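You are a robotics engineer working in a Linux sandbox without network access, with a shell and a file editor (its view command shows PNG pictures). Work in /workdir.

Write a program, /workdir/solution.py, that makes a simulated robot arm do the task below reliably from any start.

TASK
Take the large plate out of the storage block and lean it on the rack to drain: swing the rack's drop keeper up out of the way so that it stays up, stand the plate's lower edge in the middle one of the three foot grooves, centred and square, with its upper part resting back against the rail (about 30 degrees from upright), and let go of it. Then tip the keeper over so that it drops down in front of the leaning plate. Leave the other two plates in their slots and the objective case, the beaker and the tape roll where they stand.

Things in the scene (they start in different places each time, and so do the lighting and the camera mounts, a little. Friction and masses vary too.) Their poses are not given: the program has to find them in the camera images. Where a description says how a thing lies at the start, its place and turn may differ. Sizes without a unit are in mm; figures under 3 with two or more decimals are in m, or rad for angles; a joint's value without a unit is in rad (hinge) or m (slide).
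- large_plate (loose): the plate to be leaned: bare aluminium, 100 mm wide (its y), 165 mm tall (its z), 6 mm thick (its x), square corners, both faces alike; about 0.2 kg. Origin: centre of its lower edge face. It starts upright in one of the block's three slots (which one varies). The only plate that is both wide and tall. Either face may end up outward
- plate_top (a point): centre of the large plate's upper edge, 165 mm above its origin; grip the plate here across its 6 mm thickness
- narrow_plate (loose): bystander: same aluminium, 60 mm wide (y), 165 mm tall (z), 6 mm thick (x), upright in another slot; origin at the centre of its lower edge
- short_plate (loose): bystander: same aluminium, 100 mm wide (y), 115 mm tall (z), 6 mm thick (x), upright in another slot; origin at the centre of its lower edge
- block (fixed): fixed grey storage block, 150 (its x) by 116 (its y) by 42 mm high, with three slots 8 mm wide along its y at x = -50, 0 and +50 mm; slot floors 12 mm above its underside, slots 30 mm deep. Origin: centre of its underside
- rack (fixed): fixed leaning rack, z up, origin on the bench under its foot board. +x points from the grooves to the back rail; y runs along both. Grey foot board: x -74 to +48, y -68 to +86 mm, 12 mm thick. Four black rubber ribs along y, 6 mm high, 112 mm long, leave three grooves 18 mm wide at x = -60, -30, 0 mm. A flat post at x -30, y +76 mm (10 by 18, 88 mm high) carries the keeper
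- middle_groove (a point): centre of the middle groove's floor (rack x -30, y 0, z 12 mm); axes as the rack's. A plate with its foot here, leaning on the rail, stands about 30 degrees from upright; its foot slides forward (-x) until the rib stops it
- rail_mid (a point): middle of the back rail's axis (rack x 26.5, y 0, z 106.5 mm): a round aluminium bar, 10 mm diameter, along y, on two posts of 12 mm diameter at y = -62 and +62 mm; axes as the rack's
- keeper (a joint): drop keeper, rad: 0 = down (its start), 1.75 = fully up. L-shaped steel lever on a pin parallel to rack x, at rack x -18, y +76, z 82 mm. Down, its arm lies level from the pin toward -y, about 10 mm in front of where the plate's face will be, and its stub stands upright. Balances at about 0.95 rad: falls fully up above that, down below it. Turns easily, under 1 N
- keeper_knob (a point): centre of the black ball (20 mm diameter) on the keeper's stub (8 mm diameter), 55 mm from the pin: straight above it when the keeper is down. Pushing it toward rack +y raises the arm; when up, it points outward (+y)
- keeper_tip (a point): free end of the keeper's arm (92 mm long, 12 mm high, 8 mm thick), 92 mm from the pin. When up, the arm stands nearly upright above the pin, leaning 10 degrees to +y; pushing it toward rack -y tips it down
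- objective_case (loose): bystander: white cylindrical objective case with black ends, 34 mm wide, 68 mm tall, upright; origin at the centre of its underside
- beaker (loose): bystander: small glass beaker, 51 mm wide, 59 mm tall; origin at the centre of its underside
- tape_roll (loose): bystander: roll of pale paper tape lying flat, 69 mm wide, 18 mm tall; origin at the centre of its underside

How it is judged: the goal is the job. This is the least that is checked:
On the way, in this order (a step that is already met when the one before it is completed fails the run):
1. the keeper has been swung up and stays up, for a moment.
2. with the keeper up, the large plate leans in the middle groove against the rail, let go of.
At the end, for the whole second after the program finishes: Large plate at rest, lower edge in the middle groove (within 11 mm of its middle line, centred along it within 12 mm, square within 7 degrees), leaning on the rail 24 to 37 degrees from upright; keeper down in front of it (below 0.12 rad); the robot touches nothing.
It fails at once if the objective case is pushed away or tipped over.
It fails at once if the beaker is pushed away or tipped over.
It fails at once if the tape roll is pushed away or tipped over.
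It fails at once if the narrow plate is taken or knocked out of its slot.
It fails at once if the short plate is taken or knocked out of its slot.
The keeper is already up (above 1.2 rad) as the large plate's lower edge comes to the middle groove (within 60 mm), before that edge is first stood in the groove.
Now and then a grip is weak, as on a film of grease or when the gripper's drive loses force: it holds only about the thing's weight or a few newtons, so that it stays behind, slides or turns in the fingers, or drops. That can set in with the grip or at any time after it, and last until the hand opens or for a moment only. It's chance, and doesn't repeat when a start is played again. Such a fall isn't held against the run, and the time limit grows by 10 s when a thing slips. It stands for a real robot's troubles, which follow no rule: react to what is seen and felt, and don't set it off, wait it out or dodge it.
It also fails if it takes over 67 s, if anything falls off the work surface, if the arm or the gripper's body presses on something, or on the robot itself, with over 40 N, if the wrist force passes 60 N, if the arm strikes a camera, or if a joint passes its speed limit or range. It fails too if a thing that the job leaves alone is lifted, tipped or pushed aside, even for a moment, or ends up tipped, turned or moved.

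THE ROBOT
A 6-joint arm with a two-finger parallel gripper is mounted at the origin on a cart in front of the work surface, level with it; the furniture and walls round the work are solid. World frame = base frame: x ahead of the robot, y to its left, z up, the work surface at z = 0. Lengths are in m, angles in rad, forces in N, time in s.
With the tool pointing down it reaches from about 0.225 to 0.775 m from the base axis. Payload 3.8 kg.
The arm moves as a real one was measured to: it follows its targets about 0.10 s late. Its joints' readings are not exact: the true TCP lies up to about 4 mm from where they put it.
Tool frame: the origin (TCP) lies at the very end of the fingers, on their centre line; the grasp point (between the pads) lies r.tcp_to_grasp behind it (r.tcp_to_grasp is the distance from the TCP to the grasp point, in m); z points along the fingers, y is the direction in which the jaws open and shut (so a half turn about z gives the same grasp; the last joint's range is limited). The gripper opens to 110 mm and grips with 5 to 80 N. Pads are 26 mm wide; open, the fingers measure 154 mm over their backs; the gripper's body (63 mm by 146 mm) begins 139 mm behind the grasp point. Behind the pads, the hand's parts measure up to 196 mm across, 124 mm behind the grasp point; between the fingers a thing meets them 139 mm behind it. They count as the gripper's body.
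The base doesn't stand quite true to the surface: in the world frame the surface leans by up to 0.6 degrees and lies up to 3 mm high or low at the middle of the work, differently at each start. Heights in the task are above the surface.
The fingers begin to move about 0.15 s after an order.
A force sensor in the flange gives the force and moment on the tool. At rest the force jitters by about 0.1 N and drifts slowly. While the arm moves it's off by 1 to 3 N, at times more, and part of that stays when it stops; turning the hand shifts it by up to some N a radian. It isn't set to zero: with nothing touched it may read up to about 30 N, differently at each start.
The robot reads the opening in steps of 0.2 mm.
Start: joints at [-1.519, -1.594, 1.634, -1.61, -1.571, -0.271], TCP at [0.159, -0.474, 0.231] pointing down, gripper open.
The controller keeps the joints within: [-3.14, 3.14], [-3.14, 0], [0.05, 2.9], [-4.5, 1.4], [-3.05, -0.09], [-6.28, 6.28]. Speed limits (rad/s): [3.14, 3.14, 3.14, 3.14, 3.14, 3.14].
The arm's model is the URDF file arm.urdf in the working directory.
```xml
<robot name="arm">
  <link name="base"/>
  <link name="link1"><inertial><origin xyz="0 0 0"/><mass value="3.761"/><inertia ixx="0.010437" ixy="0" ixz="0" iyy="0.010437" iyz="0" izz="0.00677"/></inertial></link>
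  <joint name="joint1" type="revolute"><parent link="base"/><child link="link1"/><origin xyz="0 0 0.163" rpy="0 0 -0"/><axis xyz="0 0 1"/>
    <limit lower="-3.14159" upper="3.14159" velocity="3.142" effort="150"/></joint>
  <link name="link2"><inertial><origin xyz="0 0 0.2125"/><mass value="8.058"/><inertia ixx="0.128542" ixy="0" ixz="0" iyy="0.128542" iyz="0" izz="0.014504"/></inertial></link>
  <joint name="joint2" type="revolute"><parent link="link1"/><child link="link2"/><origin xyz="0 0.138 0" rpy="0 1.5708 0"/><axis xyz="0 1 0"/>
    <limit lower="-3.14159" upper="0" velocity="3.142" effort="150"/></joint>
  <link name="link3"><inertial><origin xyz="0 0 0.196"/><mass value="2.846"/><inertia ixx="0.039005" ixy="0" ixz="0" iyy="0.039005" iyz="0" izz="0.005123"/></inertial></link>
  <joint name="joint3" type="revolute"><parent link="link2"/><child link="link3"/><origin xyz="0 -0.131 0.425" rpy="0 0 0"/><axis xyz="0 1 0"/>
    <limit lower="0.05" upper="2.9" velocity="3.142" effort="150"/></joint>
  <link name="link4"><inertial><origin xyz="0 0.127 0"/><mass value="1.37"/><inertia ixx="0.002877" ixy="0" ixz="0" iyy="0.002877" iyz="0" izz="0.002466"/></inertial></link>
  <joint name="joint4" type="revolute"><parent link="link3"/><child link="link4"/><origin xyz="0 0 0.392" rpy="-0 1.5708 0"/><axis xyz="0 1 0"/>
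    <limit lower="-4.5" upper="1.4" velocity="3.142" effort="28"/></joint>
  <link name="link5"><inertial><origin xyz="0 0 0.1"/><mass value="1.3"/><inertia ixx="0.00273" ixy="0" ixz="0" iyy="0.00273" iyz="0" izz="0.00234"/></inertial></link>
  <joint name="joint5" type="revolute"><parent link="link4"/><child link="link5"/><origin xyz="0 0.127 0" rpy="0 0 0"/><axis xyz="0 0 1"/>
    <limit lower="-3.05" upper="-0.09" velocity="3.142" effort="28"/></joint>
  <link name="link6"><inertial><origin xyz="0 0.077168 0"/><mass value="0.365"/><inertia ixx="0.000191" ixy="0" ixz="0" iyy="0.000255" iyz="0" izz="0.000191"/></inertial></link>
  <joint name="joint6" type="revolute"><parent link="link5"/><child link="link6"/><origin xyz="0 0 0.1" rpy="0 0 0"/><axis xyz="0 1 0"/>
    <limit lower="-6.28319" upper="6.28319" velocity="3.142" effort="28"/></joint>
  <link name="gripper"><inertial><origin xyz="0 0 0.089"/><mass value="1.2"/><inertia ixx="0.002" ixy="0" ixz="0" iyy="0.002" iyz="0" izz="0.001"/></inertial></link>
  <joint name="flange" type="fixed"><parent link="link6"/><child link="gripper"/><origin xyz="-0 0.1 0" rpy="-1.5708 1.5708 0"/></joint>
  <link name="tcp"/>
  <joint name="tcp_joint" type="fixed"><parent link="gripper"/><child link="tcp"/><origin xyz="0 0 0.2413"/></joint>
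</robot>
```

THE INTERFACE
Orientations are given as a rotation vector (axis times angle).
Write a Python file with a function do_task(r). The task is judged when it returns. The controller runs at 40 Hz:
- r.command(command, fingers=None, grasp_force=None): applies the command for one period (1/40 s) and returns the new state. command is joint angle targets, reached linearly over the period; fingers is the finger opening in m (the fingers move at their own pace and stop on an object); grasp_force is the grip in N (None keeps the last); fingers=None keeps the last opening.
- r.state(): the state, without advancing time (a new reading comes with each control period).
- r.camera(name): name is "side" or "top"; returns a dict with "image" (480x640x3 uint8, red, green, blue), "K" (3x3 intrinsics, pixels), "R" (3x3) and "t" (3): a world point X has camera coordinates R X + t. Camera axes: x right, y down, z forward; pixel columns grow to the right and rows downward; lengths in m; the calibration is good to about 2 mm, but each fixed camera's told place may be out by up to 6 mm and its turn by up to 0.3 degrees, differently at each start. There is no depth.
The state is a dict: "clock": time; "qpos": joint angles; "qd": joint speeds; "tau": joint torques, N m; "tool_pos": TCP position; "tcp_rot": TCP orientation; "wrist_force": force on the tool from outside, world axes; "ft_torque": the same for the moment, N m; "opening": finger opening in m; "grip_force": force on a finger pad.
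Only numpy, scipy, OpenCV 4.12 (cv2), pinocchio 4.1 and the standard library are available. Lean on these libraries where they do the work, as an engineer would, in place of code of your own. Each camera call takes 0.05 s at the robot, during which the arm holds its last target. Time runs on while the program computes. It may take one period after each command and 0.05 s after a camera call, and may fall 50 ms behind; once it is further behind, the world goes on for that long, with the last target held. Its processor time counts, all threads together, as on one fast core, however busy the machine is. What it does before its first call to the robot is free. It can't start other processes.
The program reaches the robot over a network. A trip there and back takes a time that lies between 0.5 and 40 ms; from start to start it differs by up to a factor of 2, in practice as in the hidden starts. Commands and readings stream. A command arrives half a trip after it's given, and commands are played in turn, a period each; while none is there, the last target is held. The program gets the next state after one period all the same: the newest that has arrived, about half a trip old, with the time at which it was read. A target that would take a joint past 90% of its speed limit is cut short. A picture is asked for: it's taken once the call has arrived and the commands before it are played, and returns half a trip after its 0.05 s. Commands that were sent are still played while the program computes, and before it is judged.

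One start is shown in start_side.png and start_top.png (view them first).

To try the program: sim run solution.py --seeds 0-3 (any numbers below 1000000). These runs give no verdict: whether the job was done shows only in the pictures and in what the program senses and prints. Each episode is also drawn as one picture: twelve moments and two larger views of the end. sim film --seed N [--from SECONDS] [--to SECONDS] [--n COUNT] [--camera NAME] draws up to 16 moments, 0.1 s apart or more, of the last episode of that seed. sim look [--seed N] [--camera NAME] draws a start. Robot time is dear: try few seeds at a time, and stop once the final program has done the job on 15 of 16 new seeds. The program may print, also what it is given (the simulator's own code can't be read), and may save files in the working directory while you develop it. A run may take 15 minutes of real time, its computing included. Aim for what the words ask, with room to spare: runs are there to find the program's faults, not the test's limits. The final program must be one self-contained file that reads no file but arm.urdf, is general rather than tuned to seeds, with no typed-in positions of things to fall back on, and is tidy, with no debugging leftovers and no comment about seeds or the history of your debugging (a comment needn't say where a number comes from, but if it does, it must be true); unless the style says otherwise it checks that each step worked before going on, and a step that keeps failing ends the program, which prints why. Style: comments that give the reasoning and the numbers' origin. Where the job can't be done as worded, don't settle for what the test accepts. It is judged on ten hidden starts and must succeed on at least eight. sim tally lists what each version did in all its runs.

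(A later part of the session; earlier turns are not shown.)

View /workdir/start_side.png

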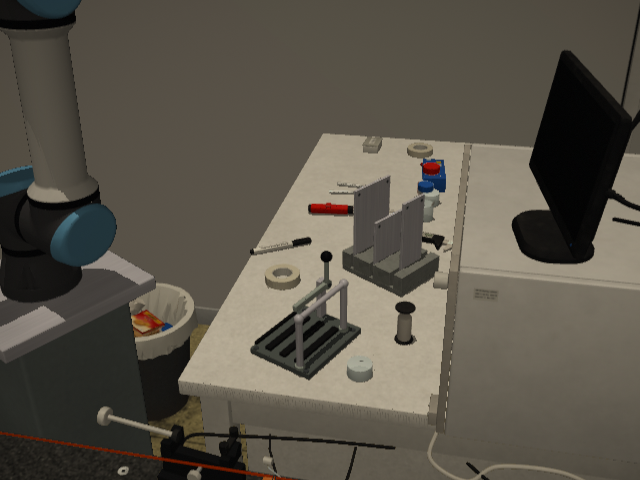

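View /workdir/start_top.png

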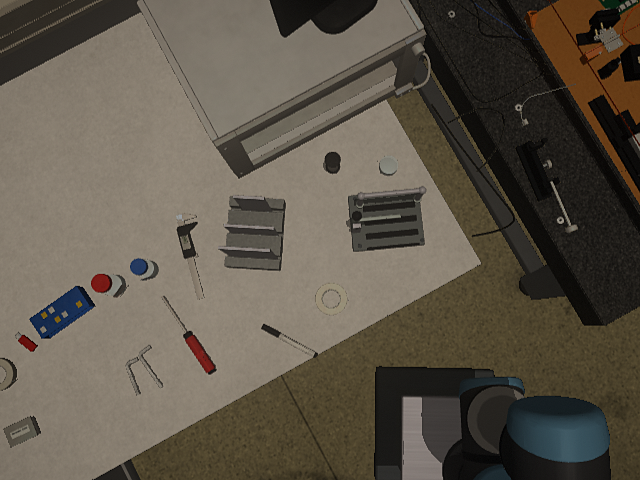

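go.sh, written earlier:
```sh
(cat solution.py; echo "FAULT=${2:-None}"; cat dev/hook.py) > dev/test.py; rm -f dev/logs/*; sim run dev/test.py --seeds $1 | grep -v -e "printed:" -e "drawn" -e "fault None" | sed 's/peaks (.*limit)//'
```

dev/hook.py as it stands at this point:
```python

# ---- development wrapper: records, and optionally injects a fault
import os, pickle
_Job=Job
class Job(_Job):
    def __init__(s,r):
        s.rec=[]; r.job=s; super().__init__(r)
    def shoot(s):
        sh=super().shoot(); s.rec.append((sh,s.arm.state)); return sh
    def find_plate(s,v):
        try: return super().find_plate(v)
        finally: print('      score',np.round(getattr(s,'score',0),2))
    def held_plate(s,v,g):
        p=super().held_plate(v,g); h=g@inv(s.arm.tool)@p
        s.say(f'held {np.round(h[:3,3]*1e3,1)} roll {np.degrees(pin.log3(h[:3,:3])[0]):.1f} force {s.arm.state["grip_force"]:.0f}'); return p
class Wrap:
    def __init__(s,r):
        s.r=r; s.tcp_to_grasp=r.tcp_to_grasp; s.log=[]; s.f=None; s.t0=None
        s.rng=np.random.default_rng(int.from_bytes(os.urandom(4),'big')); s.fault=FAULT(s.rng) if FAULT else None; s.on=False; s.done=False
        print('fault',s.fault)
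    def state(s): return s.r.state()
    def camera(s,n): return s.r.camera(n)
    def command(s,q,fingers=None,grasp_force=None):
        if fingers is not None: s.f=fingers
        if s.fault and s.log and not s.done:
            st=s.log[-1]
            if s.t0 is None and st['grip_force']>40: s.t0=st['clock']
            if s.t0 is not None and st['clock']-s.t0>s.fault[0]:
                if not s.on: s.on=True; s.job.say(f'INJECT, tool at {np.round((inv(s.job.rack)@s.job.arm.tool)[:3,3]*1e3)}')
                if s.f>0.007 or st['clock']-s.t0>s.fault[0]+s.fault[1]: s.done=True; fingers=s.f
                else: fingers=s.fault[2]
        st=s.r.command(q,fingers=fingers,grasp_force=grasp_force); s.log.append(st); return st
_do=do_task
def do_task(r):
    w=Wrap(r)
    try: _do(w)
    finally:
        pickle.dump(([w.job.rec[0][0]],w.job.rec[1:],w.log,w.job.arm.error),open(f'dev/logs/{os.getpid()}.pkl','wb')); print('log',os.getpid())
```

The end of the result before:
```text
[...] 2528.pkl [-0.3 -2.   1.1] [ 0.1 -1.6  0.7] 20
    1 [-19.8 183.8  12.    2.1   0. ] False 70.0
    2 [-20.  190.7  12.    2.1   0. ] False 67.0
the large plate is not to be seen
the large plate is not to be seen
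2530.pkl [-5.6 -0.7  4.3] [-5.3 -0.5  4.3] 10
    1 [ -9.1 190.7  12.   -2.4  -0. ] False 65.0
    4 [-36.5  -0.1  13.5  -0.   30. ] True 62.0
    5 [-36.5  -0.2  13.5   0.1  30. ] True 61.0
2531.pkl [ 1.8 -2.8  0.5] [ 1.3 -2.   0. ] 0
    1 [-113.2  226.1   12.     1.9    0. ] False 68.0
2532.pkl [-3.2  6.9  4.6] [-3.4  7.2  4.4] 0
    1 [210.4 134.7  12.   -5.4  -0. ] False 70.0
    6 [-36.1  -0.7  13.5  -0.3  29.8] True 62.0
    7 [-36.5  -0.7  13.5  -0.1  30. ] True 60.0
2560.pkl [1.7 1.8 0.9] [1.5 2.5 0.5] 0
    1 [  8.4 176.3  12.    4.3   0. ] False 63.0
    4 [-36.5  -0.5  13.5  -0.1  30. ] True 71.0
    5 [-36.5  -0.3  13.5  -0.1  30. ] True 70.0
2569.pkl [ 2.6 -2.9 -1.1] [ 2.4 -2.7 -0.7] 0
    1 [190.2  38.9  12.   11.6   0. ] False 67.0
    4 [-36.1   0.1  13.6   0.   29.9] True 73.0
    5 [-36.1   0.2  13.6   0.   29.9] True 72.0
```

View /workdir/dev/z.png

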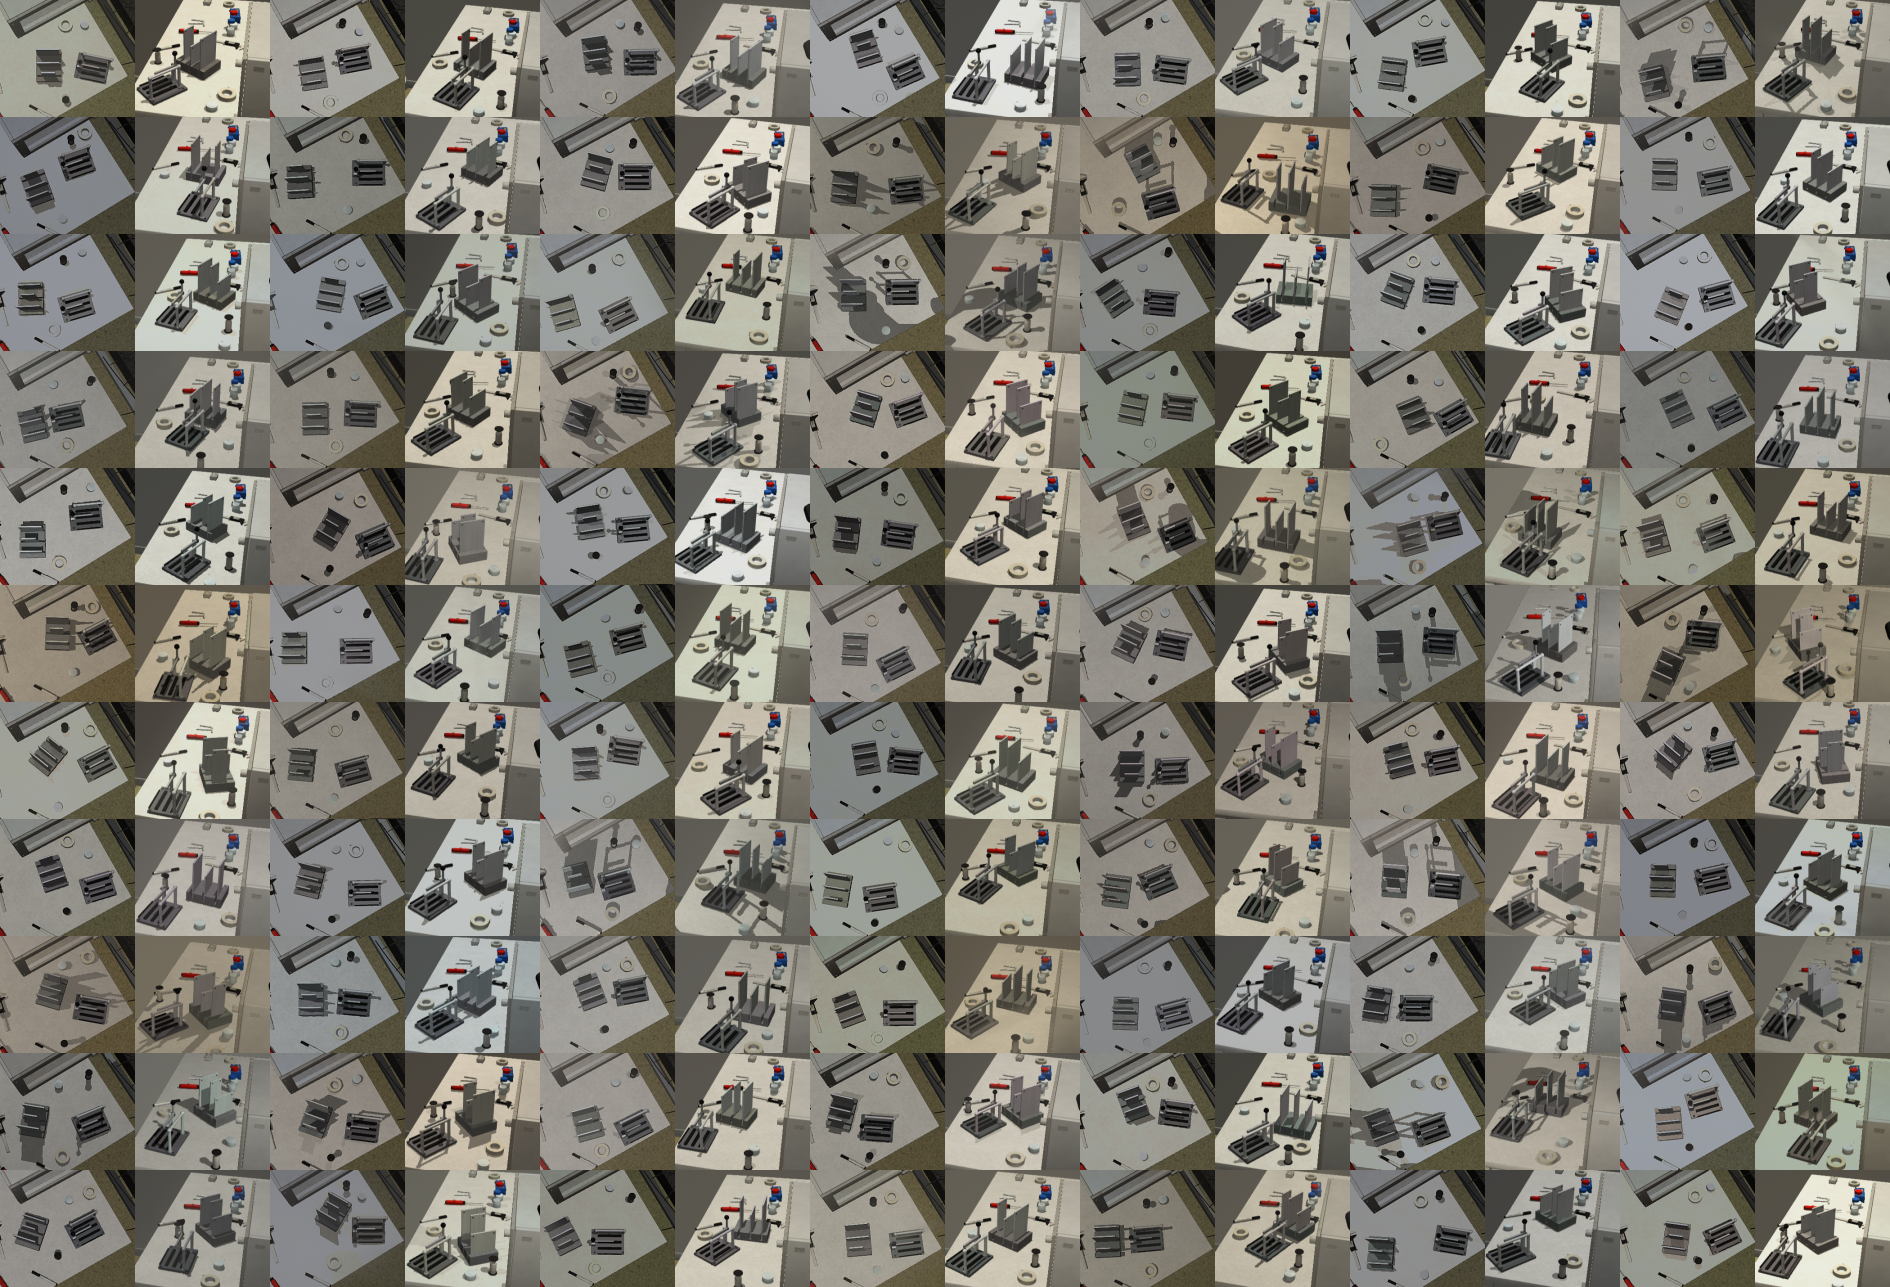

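```bash
cd /workdir; sed -i 's/^    def held_plate(s,v,g):/    def let_go(s,o):\n        s.say(f"let go, tool at {np.round((inv(s.rack)@s.arm.tool)[:3,3]*1e3,1)}"); super().let_go(o)\n    def lift(s,*a):\n        L=s.robot.log; s.say(f"grip force {np.round(L[-1]["'"'"'wrist_force'"'"'"]-L[-20]["'"'"'wrist_force'"'"'"],1)}"); return super().lift(*a)\n&/' dev/hook.py; sed -i "s/\[\"'wrist_force'\"\]/['wrist_force']/g" dev/hook.py; bash dev/go.sh 121,107,103,174
```

```text
seed 121: ran (32.48 s, 1.17 s of it while the program computed)
  : {'wrist_N': 11.32, 'joint_speed': 0.44}
      3.3 s  the large plate is in the knob's way: sliding it 20 mm along its slot
      7.0 s  let go, tool at [-20.4 195.1 142.4]
          score 0.69
     13.4 s  keeper at 1.75 rad; plate's foot at rack x -20.1, y 193.8, z 12.0 mm, turned 2.0 and tilted 0.1 degrees
     17.1 s  grip force [-0.4 -0.3  0.4]
     17.6 s  held [ 0.1  1.7 -0.2] roll 0.0 force 50
     20.5 s  held [0.3 1.1 0.1] roll 0.2 force 50
     22.3 s  let go, tool at [  1.3  -0.6 137.6]
          score 0.65
     25.9 s  keeper at 1.75 rad; plate's foot at rack x -36.4, y -0.2, z 13.5 mm, turned 0.1 and tilted 30.0 degrees
          score 0.64
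     30.9 s  keeper at -0.01 rad; plate's foot at rack x -36.5, y -0.3, z 13.5 mm, turned 0.2 and tilted 30.0 degrees
    Done: the plate leans in the middle groove and the keeper is down.
    log 2711
seed 107: ran (27.6 s, 1.02 s of it while the program computed)
  : {'wrist_N': 9.82, 'joint_speed': 0.44}
      8.5 s  keeper at 1.75 rad; plate's foot at rack x -113.2, y 224.9, z 12.0 mm, turned 1.6 and tilted 0.0 degrees
     12.1 s  grip force [-0.2 -0.3  0.2]
     12.6 s  held [-0.  -0.1 -0.5] roll 0.0 force 50
     15.7 s  held [-0.1  0.3  1.1] roll 0.2 force 50
     17.4 s  let go, tool at [1.100e+00 1.000e-01 1.381e+02]
          score 0.65
     21.0 s  keeper at 1.75 rad; plate's foot at rack x -36.5, y 0.6, z 13.6 mm, turned -0.2 and tilted 30.0 degrees
          score 0.66
     26.1 s  keeper at -0.00 rad; plate's foot at rack x -36.5, y 0.7, z 13.6 mm, turned -0.2 and tilted 30.0 degrees
    Done: the plate leans in the middle groove and the keeper is down.
    log 2716
seed 103: ran (27.94 s, 1.32 s of it while the program computed)
  : {'wrist_N': 10.03, 'joint_speed': 0.44}
      8.7 s  keeper at 1.70 rad; plate's foot at rack x 210.4, y 135.2, z 12.0 mm, turned -5.5 and tilted 0.0 degrees
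     12.4 s  grip force [-0.6 -0.4  0.4]
     12.9 s  held [0.5 0.5 0.3] roll 0.4 force 50
     16.0 s  held [0.1 1.  1. ] roll 0.7 force 50
     17.8 s  let go, tool at [  1.1   0.6 138.2]
          score 0.61
     21.4 s  keeper at 1.69 rad; plate's foot at rack x -36.1, y 1.7, z 13.6 mm, turned -0.4 and tilted 29.8 degrees
          score 0.6
     26.4 s  keeper at -0.00 rad; plate's foot at rack x -36.1, y 1.7, z 13.6 mm, turned -0.5 and tilted 29.8 degrees
    Done: the plate leans in the middle groove and the keeper is down.
    log 2714
seed 174: ran (32.59 s, 1.13 s of it while the program computed)
  : {'wrist_N': 10.75, 'joint_speed': 0.48}
      3.3 s  the large plate is in the knob's way: sliding it 10 mm along its slot
      6.8 s  let go, tool at [ -8.7 200.5 142.7]
          score 0.65
     13.3 s  keeper at 1.76 rad; plate's foot at rack x -8.8, y 195.7, z 12.0 mm, turned -2.8 and tilted 0.0 degrees
     17.0 s  grip force [-0.4  0.2  0.1]
     17.5 s  held [ 0.  -0.1  0.4] roll -0.3 force 50
     20.4 s  held [ 0.4  2.5 -1.7] roll 0.4 force 50
     22.4 s  let go, tool at [  1.8  -1.7 137.9]
          score 0.62
     26.0 s  keeper at 1.76 rad; plate's foot at rack x -36.4, y 0.0, z 13.5 mm, turned 0.0 and tilted 30.0 degrees
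          score 0.6
     31.1 s  keeper at 0.00 rad; plate's foot at rack x -36.4, y 0.1, z 13.5 mm, turned 0.1 and tilted 30.0 degrees
    Done: the plate leans in the middle groove and the keeper is down.
    log 2715
4 run
```

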